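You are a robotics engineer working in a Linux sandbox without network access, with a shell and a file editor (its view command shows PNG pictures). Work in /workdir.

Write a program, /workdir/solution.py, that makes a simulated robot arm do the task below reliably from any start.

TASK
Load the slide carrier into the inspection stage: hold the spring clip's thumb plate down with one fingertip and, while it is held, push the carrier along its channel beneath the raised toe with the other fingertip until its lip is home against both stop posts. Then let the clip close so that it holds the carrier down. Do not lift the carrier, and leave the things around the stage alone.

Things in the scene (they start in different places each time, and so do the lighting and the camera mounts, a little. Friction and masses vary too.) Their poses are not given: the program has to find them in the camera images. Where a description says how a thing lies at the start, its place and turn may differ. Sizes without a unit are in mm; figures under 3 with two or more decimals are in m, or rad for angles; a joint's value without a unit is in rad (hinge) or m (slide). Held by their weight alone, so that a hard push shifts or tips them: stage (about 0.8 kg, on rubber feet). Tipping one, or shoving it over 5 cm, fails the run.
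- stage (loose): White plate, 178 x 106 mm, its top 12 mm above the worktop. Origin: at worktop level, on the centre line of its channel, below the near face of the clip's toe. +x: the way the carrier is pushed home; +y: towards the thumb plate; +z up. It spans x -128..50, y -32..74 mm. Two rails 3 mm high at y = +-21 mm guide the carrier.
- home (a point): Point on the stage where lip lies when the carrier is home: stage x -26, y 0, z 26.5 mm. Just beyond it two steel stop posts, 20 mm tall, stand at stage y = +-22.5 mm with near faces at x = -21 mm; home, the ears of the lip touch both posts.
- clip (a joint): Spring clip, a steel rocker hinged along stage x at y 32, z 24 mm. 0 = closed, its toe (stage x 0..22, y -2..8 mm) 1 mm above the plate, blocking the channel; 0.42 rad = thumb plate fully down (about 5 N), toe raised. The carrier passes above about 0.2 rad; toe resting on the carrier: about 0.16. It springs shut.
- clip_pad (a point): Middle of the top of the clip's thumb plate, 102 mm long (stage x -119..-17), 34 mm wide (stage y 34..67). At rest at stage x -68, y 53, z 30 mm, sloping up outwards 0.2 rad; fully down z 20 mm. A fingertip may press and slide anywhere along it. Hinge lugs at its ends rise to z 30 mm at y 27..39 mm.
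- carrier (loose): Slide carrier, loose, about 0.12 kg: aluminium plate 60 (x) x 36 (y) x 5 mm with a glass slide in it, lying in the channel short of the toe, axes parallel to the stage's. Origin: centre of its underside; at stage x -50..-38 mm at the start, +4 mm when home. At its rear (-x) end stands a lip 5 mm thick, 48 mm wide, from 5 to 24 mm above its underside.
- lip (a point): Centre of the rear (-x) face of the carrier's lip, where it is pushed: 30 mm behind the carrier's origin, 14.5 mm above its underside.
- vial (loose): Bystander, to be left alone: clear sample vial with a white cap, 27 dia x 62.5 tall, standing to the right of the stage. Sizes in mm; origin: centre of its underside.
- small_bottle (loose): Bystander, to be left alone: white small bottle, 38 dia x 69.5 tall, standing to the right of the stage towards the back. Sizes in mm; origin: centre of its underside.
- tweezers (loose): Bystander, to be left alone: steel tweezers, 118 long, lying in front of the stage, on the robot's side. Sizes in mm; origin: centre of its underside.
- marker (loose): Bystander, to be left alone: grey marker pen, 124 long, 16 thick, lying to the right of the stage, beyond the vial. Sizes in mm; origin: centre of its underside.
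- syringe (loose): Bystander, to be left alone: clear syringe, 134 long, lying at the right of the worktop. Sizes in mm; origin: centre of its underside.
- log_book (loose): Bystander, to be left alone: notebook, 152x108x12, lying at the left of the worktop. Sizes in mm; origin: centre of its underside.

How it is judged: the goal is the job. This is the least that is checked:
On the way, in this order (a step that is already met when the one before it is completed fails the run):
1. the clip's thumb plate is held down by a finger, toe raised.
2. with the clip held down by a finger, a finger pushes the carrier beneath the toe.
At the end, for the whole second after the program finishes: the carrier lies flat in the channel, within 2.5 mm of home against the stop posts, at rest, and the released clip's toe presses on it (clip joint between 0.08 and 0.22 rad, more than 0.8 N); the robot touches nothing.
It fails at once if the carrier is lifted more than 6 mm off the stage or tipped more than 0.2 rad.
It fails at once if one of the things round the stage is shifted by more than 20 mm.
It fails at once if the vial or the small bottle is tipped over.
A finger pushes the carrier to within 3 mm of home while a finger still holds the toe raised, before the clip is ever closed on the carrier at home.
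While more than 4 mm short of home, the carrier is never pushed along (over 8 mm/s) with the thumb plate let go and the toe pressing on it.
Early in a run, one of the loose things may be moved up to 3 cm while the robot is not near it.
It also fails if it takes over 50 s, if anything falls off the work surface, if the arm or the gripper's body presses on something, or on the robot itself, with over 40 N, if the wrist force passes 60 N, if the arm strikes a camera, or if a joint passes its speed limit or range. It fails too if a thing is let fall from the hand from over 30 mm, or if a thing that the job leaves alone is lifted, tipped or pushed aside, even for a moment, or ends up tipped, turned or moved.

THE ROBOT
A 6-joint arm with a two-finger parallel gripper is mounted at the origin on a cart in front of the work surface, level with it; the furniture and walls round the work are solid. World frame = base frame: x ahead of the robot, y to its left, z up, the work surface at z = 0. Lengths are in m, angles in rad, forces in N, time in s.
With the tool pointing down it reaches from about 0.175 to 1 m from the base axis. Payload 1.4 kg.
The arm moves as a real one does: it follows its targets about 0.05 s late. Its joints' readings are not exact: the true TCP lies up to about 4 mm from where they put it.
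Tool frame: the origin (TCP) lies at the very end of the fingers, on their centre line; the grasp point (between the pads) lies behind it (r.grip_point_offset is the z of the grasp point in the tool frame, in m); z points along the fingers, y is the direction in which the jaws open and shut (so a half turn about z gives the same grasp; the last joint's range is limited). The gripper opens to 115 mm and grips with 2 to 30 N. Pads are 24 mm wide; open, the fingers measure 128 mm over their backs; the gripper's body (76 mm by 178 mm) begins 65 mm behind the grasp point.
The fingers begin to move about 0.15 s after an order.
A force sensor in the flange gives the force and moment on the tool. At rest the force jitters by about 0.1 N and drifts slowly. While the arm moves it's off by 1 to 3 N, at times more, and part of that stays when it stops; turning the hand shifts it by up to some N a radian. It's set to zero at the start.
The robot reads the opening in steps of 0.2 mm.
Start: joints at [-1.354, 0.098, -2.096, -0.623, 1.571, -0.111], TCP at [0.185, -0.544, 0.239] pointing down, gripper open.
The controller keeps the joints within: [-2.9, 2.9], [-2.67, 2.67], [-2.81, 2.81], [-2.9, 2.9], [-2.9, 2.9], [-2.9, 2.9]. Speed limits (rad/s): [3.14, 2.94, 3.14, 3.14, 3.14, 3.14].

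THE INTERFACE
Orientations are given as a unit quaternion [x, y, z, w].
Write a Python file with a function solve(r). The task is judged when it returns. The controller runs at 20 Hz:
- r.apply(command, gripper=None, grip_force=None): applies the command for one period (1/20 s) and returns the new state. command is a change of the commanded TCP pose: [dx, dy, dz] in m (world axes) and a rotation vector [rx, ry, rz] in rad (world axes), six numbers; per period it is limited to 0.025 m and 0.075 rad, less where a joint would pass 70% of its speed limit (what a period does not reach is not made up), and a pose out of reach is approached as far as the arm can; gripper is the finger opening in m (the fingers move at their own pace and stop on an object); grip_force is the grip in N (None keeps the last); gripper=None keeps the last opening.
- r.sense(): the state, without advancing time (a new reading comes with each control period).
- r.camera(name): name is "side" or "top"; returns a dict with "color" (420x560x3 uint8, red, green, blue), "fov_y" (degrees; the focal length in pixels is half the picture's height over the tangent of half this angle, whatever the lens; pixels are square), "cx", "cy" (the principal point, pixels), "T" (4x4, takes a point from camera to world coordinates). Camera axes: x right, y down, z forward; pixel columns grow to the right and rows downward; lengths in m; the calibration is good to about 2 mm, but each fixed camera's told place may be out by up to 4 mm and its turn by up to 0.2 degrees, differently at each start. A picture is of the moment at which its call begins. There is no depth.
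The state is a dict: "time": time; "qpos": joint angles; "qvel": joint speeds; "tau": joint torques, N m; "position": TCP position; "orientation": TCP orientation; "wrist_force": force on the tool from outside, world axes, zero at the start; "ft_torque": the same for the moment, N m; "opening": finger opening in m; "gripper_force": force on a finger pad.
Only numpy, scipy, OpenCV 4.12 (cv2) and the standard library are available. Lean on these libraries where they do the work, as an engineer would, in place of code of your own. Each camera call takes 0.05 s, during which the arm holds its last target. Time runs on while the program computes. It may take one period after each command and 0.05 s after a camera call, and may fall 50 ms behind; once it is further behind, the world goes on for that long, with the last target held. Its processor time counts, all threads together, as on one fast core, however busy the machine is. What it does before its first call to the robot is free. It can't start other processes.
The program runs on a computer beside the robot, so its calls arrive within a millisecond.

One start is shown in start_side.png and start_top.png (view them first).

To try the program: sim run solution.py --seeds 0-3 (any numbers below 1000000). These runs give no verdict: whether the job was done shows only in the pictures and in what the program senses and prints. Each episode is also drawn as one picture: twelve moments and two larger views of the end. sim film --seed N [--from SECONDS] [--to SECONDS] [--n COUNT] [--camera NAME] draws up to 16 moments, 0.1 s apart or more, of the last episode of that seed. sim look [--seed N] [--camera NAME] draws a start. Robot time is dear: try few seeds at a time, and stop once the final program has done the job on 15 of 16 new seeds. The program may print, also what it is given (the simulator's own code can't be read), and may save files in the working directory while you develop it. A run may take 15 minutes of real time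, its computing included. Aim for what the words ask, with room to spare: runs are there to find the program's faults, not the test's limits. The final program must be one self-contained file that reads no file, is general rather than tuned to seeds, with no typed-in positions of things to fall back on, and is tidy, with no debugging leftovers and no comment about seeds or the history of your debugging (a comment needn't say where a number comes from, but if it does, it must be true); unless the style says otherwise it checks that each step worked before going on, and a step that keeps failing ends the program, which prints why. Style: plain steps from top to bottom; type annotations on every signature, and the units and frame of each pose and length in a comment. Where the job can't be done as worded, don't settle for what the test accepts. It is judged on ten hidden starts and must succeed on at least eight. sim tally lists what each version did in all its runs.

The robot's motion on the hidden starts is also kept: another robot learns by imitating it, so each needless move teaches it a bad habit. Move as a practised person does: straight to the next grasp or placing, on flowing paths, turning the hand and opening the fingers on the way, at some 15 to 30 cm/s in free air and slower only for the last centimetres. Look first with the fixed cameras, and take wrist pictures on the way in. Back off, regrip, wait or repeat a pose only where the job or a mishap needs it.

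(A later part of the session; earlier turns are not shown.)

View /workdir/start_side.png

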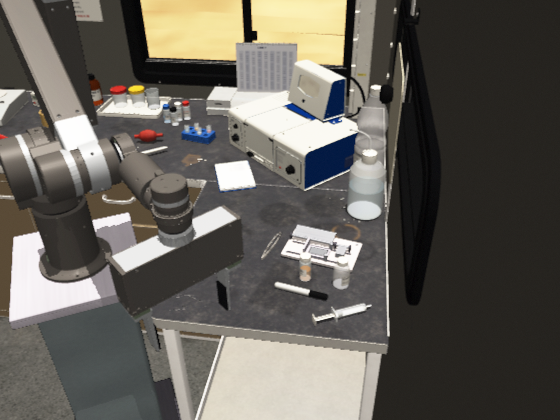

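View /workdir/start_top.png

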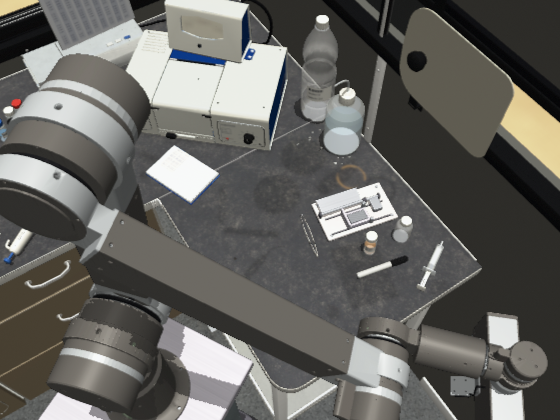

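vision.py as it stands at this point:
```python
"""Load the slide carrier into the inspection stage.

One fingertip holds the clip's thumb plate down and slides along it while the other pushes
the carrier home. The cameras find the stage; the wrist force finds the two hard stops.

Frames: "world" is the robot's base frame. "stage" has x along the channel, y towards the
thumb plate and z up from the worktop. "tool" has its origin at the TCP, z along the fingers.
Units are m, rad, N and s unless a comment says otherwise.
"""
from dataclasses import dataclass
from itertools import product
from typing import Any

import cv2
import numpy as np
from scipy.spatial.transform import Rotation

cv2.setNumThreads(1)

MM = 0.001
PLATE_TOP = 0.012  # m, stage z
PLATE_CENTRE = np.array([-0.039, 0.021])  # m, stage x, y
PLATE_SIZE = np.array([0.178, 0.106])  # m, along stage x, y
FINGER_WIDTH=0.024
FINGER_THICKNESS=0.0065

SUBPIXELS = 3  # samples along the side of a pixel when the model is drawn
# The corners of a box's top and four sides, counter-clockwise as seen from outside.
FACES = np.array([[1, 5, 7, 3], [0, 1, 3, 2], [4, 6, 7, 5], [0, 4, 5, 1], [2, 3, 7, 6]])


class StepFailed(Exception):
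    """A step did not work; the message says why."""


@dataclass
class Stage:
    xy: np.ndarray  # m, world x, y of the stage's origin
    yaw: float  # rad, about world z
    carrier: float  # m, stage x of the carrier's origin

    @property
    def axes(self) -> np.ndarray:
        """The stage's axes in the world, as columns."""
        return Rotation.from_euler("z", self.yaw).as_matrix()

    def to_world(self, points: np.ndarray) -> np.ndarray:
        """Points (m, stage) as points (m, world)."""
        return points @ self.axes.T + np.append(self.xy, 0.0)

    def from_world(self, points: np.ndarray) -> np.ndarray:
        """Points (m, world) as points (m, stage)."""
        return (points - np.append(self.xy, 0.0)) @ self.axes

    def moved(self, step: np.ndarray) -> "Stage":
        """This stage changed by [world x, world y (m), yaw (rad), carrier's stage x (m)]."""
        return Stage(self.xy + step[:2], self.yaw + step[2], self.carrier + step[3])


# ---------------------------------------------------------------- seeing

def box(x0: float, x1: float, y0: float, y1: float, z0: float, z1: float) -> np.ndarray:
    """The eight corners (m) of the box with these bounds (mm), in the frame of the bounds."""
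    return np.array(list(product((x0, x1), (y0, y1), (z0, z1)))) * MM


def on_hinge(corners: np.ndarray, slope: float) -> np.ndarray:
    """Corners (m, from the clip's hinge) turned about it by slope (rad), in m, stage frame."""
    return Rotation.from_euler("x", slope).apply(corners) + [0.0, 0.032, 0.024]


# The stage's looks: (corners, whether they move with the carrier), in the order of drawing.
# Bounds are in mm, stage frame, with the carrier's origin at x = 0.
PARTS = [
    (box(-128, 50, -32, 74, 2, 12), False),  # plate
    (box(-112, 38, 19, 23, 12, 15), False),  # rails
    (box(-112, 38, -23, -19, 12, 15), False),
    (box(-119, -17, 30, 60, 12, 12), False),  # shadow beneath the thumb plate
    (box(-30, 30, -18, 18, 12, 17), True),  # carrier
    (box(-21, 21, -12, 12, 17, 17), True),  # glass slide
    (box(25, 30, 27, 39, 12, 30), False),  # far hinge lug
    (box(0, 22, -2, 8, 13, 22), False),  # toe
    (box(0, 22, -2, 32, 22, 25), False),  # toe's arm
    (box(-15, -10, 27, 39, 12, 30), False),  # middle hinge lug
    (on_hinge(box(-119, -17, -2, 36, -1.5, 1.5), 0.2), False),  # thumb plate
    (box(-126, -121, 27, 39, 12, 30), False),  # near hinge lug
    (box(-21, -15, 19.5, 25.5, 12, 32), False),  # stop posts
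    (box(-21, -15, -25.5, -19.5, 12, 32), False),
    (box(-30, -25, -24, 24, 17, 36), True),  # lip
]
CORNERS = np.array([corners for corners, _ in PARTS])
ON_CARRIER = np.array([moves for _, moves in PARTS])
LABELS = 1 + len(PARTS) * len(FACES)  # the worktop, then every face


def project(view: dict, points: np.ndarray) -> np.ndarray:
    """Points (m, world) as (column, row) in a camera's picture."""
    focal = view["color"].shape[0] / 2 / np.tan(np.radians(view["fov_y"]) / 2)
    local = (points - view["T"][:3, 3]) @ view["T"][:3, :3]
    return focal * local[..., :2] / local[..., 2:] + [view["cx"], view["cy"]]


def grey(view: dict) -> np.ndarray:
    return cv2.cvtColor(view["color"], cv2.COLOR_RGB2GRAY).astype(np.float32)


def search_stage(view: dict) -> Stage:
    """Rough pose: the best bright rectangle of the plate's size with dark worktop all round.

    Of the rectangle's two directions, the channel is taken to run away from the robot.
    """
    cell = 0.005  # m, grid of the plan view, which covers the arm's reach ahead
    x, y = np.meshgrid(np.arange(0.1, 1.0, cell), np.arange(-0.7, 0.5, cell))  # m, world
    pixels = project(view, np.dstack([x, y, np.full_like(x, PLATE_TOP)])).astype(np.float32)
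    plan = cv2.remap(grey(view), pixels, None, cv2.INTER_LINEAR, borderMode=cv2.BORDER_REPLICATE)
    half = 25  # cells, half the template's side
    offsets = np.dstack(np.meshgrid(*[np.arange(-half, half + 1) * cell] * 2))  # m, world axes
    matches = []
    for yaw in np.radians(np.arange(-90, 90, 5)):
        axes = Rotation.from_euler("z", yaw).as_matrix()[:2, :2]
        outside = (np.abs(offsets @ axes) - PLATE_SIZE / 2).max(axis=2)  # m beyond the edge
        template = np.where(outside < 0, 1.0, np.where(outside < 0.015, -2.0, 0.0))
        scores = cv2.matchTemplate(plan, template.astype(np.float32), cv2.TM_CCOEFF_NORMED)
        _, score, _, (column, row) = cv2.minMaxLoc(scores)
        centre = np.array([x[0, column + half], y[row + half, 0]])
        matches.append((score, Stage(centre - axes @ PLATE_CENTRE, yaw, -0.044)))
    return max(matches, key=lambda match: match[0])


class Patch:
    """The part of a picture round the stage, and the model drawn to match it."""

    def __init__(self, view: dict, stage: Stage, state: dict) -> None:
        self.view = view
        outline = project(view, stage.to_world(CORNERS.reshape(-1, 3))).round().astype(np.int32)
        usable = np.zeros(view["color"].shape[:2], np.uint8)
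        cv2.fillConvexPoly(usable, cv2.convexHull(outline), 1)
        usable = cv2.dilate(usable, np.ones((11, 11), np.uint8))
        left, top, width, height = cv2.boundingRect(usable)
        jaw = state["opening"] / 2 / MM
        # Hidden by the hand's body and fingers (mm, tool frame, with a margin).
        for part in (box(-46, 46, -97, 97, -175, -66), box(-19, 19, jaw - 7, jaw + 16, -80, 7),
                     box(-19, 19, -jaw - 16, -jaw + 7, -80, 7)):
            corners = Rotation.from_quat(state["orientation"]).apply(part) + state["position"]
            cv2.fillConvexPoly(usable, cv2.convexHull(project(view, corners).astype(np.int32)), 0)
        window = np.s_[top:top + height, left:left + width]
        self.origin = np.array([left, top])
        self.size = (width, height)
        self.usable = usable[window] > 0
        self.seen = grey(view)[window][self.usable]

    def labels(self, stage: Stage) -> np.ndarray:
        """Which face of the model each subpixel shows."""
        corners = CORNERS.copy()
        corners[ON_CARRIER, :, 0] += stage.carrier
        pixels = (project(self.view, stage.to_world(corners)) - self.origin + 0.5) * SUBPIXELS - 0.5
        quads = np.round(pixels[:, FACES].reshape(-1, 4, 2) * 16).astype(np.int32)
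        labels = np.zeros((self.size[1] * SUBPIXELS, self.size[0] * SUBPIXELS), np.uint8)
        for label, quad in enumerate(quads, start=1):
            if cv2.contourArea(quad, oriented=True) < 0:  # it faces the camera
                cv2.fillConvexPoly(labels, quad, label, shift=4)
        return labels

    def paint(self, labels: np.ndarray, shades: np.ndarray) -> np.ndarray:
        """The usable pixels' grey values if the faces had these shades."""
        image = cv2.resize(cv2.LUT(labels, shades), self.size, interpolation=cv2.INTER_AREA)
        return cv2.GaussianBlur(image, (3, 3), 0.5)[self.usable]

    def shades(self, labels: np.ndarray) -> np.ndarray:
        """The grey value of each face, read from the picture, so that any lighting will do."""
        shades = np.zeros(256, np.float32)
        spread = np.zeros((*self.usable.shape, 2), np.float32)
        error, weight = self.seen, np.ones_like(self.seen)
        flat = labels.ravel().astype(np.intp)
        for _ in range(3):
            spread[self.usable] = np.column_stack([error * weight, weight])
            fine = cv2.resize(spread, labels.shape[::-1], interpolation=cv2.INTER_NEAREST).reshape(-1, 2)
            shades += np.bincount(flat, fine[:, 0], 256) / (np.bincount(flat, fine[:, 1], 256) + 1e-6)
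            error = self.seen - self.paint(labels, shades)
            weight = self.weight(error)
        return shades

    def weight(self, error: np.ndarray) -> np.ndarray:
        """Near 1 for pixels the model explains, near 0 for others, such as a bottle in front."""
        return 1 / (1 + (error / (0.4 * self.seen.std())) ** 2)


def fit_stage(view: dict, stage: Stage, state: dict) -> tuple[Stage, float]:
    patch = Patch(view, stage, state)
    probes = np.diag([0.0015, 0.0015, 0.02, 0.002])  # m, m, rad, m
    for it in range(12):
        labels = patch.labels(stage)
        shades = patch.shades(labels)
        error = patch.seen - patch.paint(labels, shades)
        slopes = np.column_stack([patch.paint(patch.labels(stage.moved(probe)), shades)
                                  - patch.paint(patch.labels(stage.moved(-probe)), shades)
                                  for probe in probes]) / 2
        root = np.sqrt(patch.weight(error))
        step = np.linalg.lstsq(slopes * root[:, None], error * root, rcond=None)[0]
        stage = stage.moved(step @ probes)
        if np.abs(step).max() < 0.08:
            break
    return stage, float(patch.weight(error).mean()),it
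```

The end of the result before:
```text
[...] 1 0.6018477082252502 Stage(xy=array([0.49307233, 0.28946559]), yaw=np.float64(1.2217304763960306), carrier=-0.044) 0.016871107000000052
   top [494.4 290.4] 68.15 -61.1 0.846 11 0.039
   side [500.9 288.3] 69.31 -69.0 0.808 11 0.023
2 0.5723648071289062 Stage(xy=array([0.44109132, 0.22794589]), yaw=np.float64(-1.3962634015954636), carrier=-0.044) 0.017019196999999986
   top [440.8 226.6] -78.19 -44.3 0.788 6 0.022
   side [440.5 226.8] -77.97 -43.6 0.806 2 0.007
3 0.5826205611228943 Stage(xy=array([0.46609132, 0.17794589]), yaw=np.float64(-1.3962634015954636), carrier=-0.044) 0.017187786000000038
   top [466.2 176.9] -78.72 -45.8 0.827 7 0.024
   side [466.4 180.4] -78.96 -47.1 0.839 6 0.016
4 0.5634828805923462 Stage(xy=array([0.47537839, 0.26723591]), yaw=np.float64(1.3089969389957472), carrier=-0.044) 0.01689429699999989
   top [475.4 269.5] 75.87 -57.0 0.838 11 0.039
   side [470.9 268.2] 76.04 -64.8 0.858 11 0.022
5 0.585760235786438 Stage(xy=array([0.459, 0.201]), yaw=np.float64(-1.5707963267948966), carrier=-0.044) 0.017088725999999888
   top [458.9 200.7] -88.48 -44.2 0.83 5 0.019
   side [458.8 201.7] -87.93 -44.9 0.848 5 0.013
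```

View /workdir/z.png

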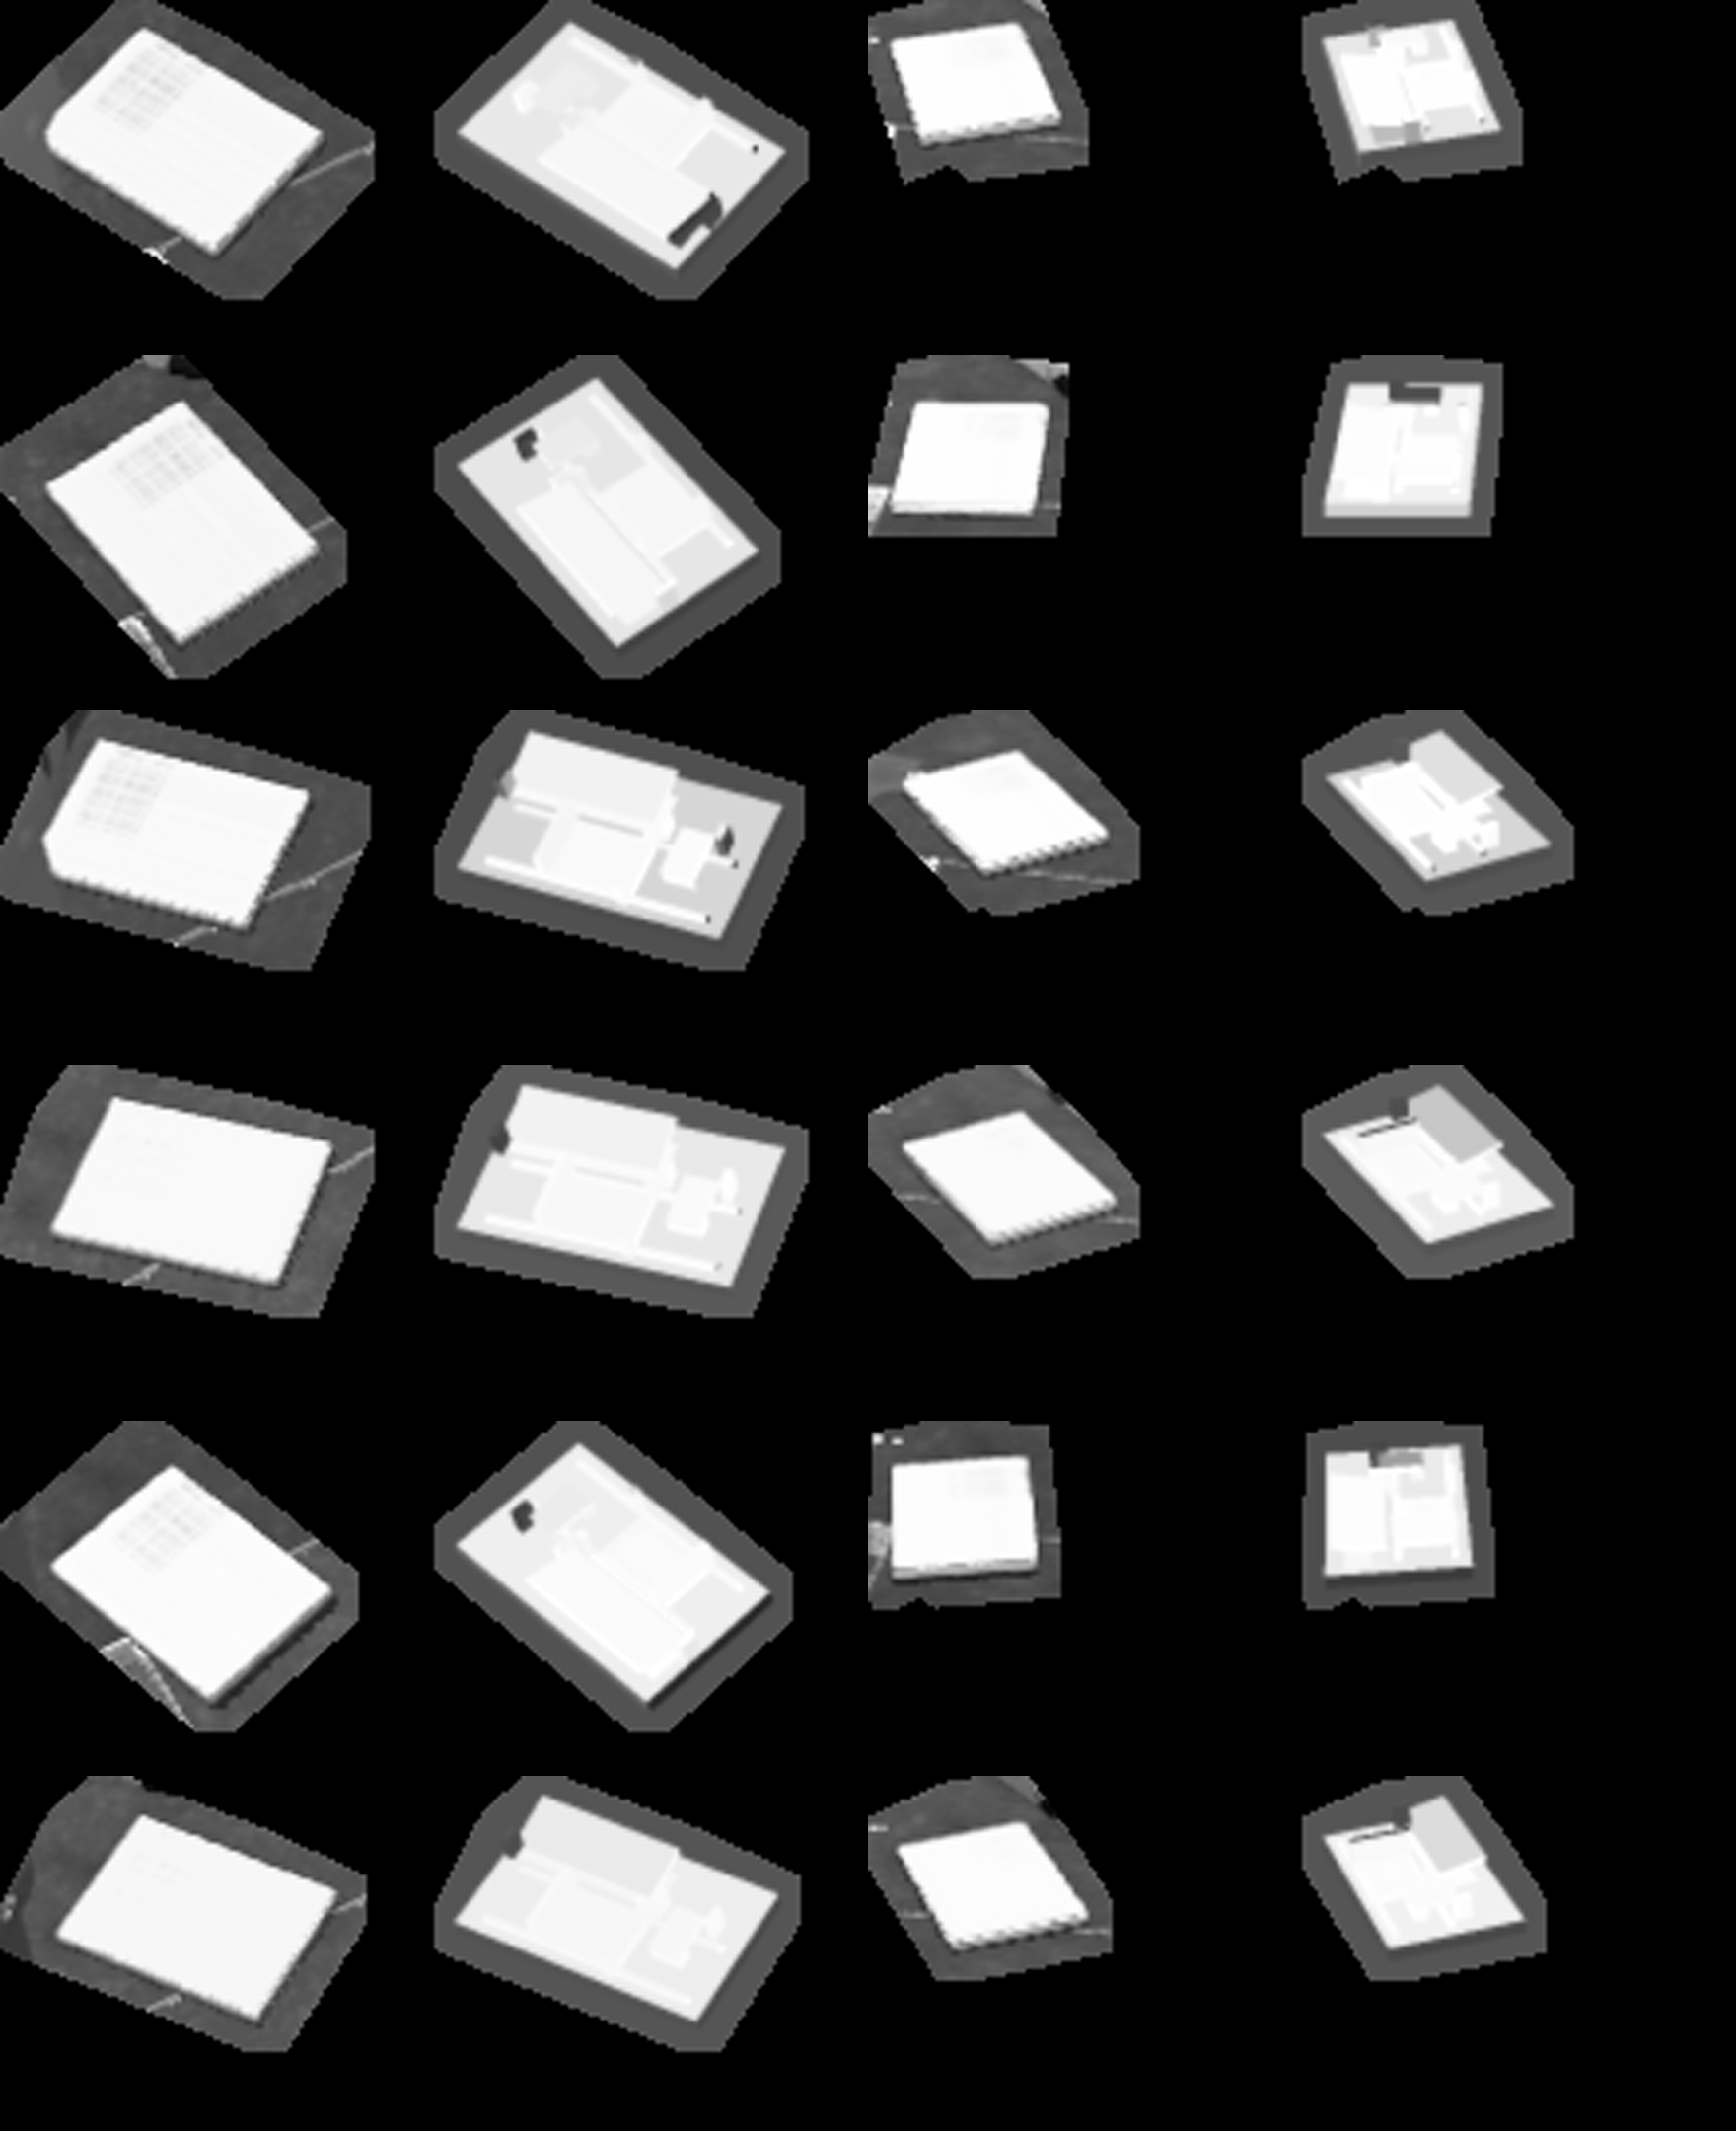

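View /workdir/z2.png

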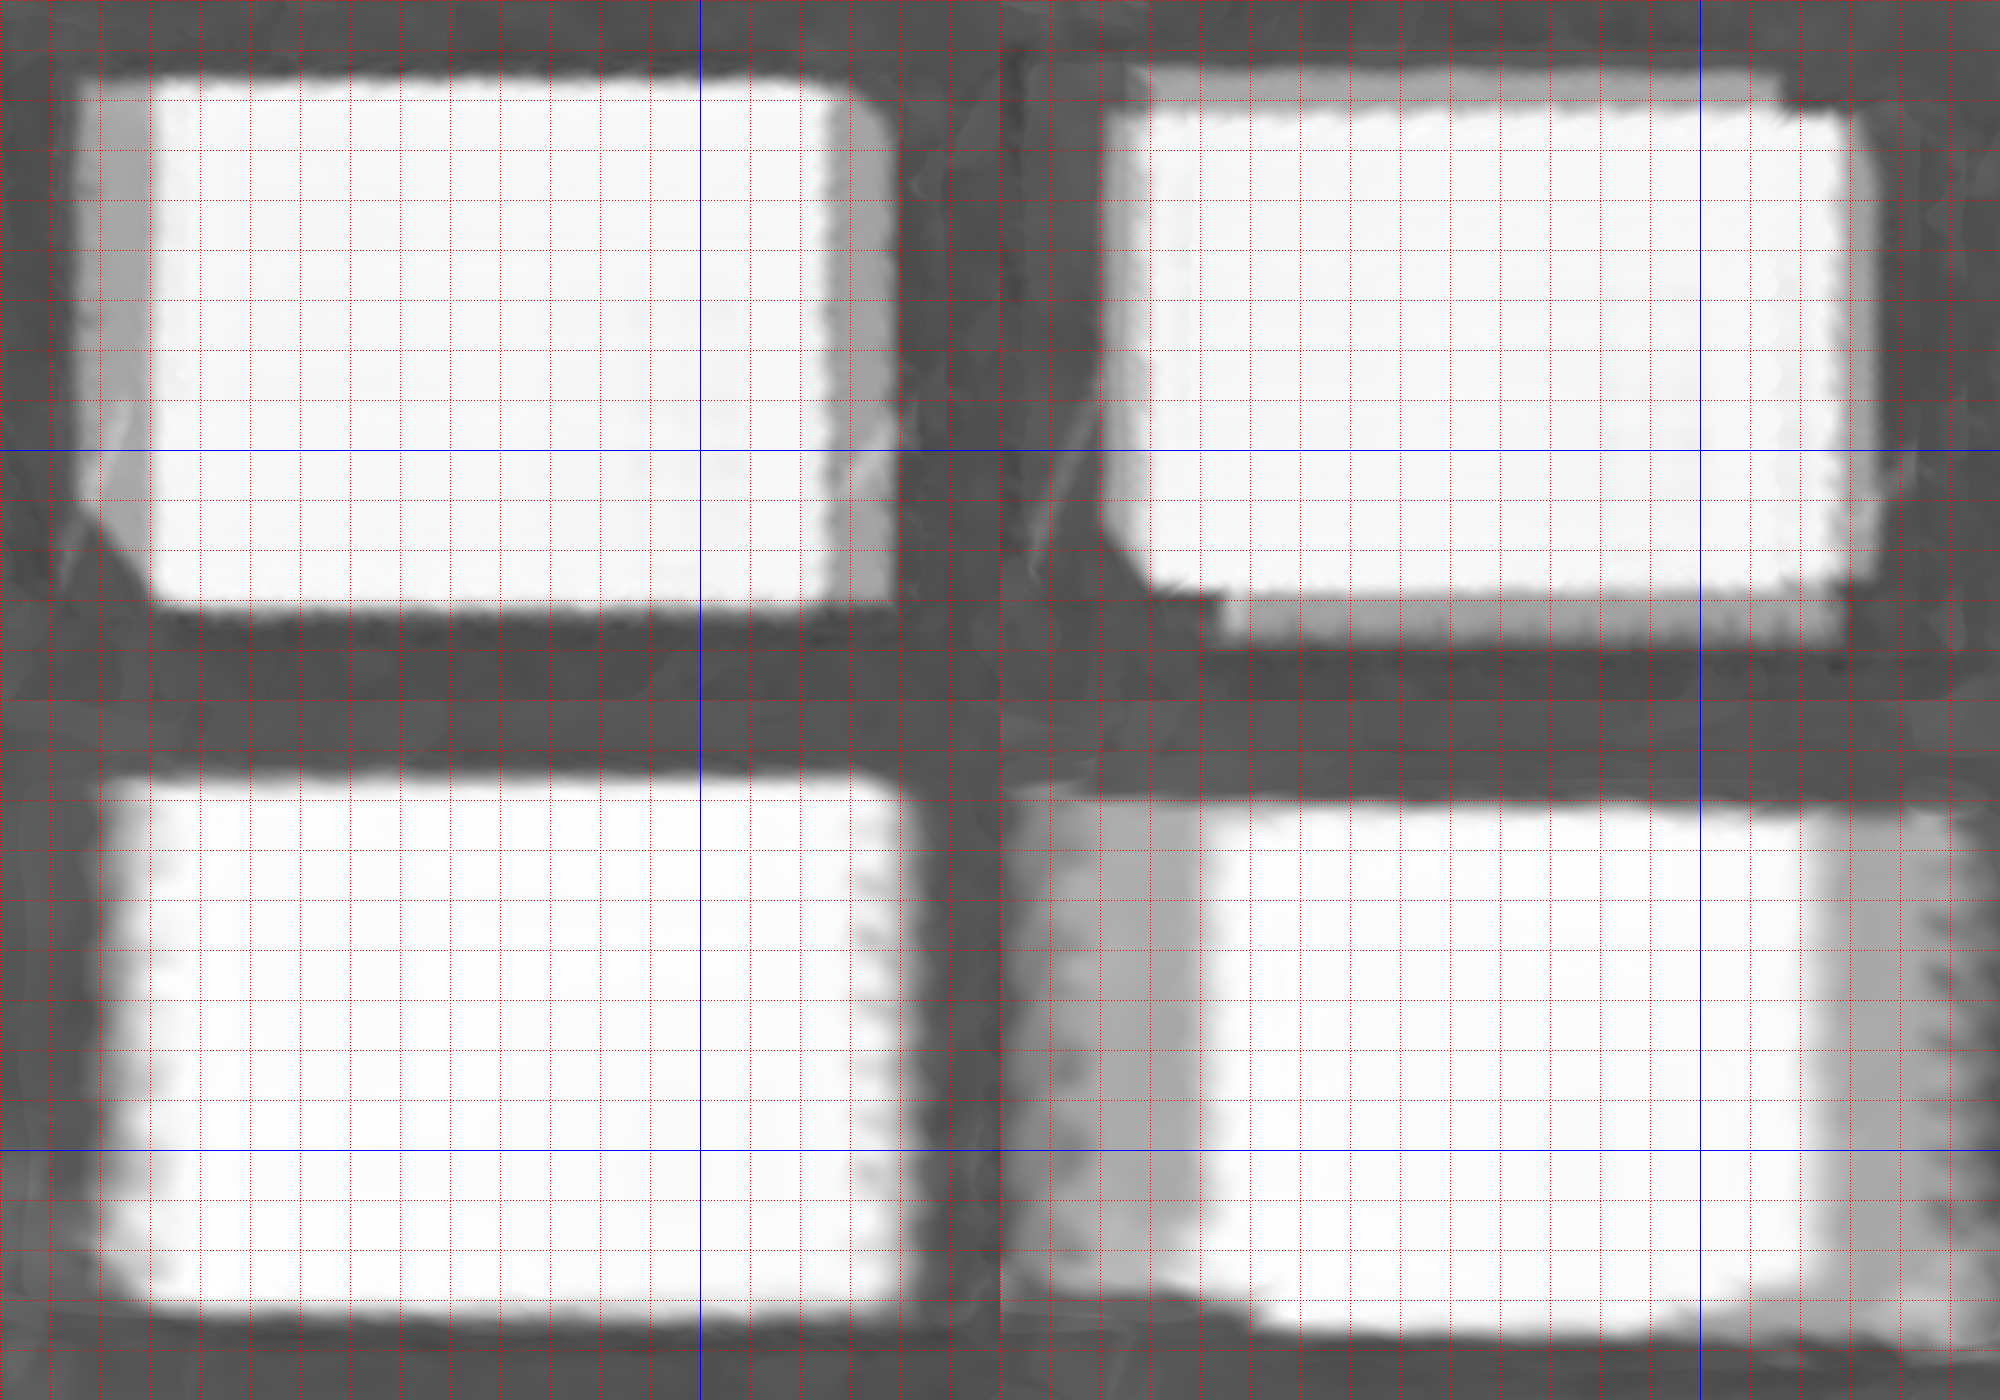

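```bash
cd /workdir; python3 - <<'E'
s=open('vision.py').read()
s=s.replace('''    half = 25  # cells, half the template's side
''','''    filled = cv2.morphologyEx(plan, cv2.MORPH_CLOSE, np.ones((3, 3), np.uint8))
    detailed = cv2.blur(filled - plan, (13, 13)) > 0.04 * cv2.blur(filled, (13, 13))
    half = 25  # cells, half the template's side
''').replace('''cv2.matchTemplate(plan, template.astype(np.float32), cv2.TM_CCOEFF_NORMED)
''','''cv2.matchTemplate(filled, template.astype(np.float32), cv2.TM_CCOEFF_NORMED)
        scores *= detailed[half:-half, half:-half]
''')
open('vision.py','w').write(s)
E
python3 t.py
```

View /workdir/z.png

View /workdir/z2.png

```text
0 0.5111696124076843 Stage(xy=array([ 0.56637719, -0.03615565]), yaw=np.float64(-0.6981317007977318), carrier=-0.044) 0.02588449100000001
   top [562.4 -38.4] -42.34 -39.8 0.845 8 0.04
   side [556.5 -39.9] -42.4 -40.9 0.795 9 0.034
1 0.6061817407608032 Stage(xy=array([ 0.54205411, -0.10890868]), yaw=np.float64(0.17453292519943295), carrier=-0.044) 0.023027989000000026
   top [ 542.  -110.6] 8.73 -45.9 0.889 4 0.023
   side [ 547.  -115.8] 8.06 -46.6 0.803 9 0.04
2 0.6089369058609009 Stage(xy=array([ 0.56476089, -0.18745324]), yaw=np.float64(-0.17453292519943295), carrier=-0.044) 0.02926476999999994
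   top [ 564.8 -188.3] -11.29 -48.6 0.894 8 0.048
   side [ 565.8 -190.6] -11.27 -48.8 0.783 7 0.038
3 0.529297411441803 Stage(xy=array([ 0.56637719, -0.15615565]), yaw=np.float64(-0.6981317007977318), carrier=-0.044) 0.025598669000000074
   top [ 564.9 -158. ] -38.95 -42.1 0.854 9 0.053
   side [ 568.8 -159. ] -38.72 -42.5 0.797 11 0.049
4 0.5004730224609375 Stage(xy=array([ 0.52637719, -0.12115565]), yaw=np.float64(-0.6981317007977318), carrier=-0.044) 0.02421378900000004
   top [ 525.5 -121. ] -38.26 -43.2 0.817 5 0.028
   side [ 523.9 -116. ] -38.08 -38.3 0.79 10 0.042
5 0.5519582033157349 Stage(xy=array([ 0.50327499, -0.15268653]), yaw=np.float64(-0.5235987755982988), carrier=-0.044) 0.0263785900000002
   top [ 504.2 -153. ] -27.74 -48.8 0.863 7 0.041
   side [ 505.9 -148.5] -27.37 -49.4 0.781 10 0.042
```

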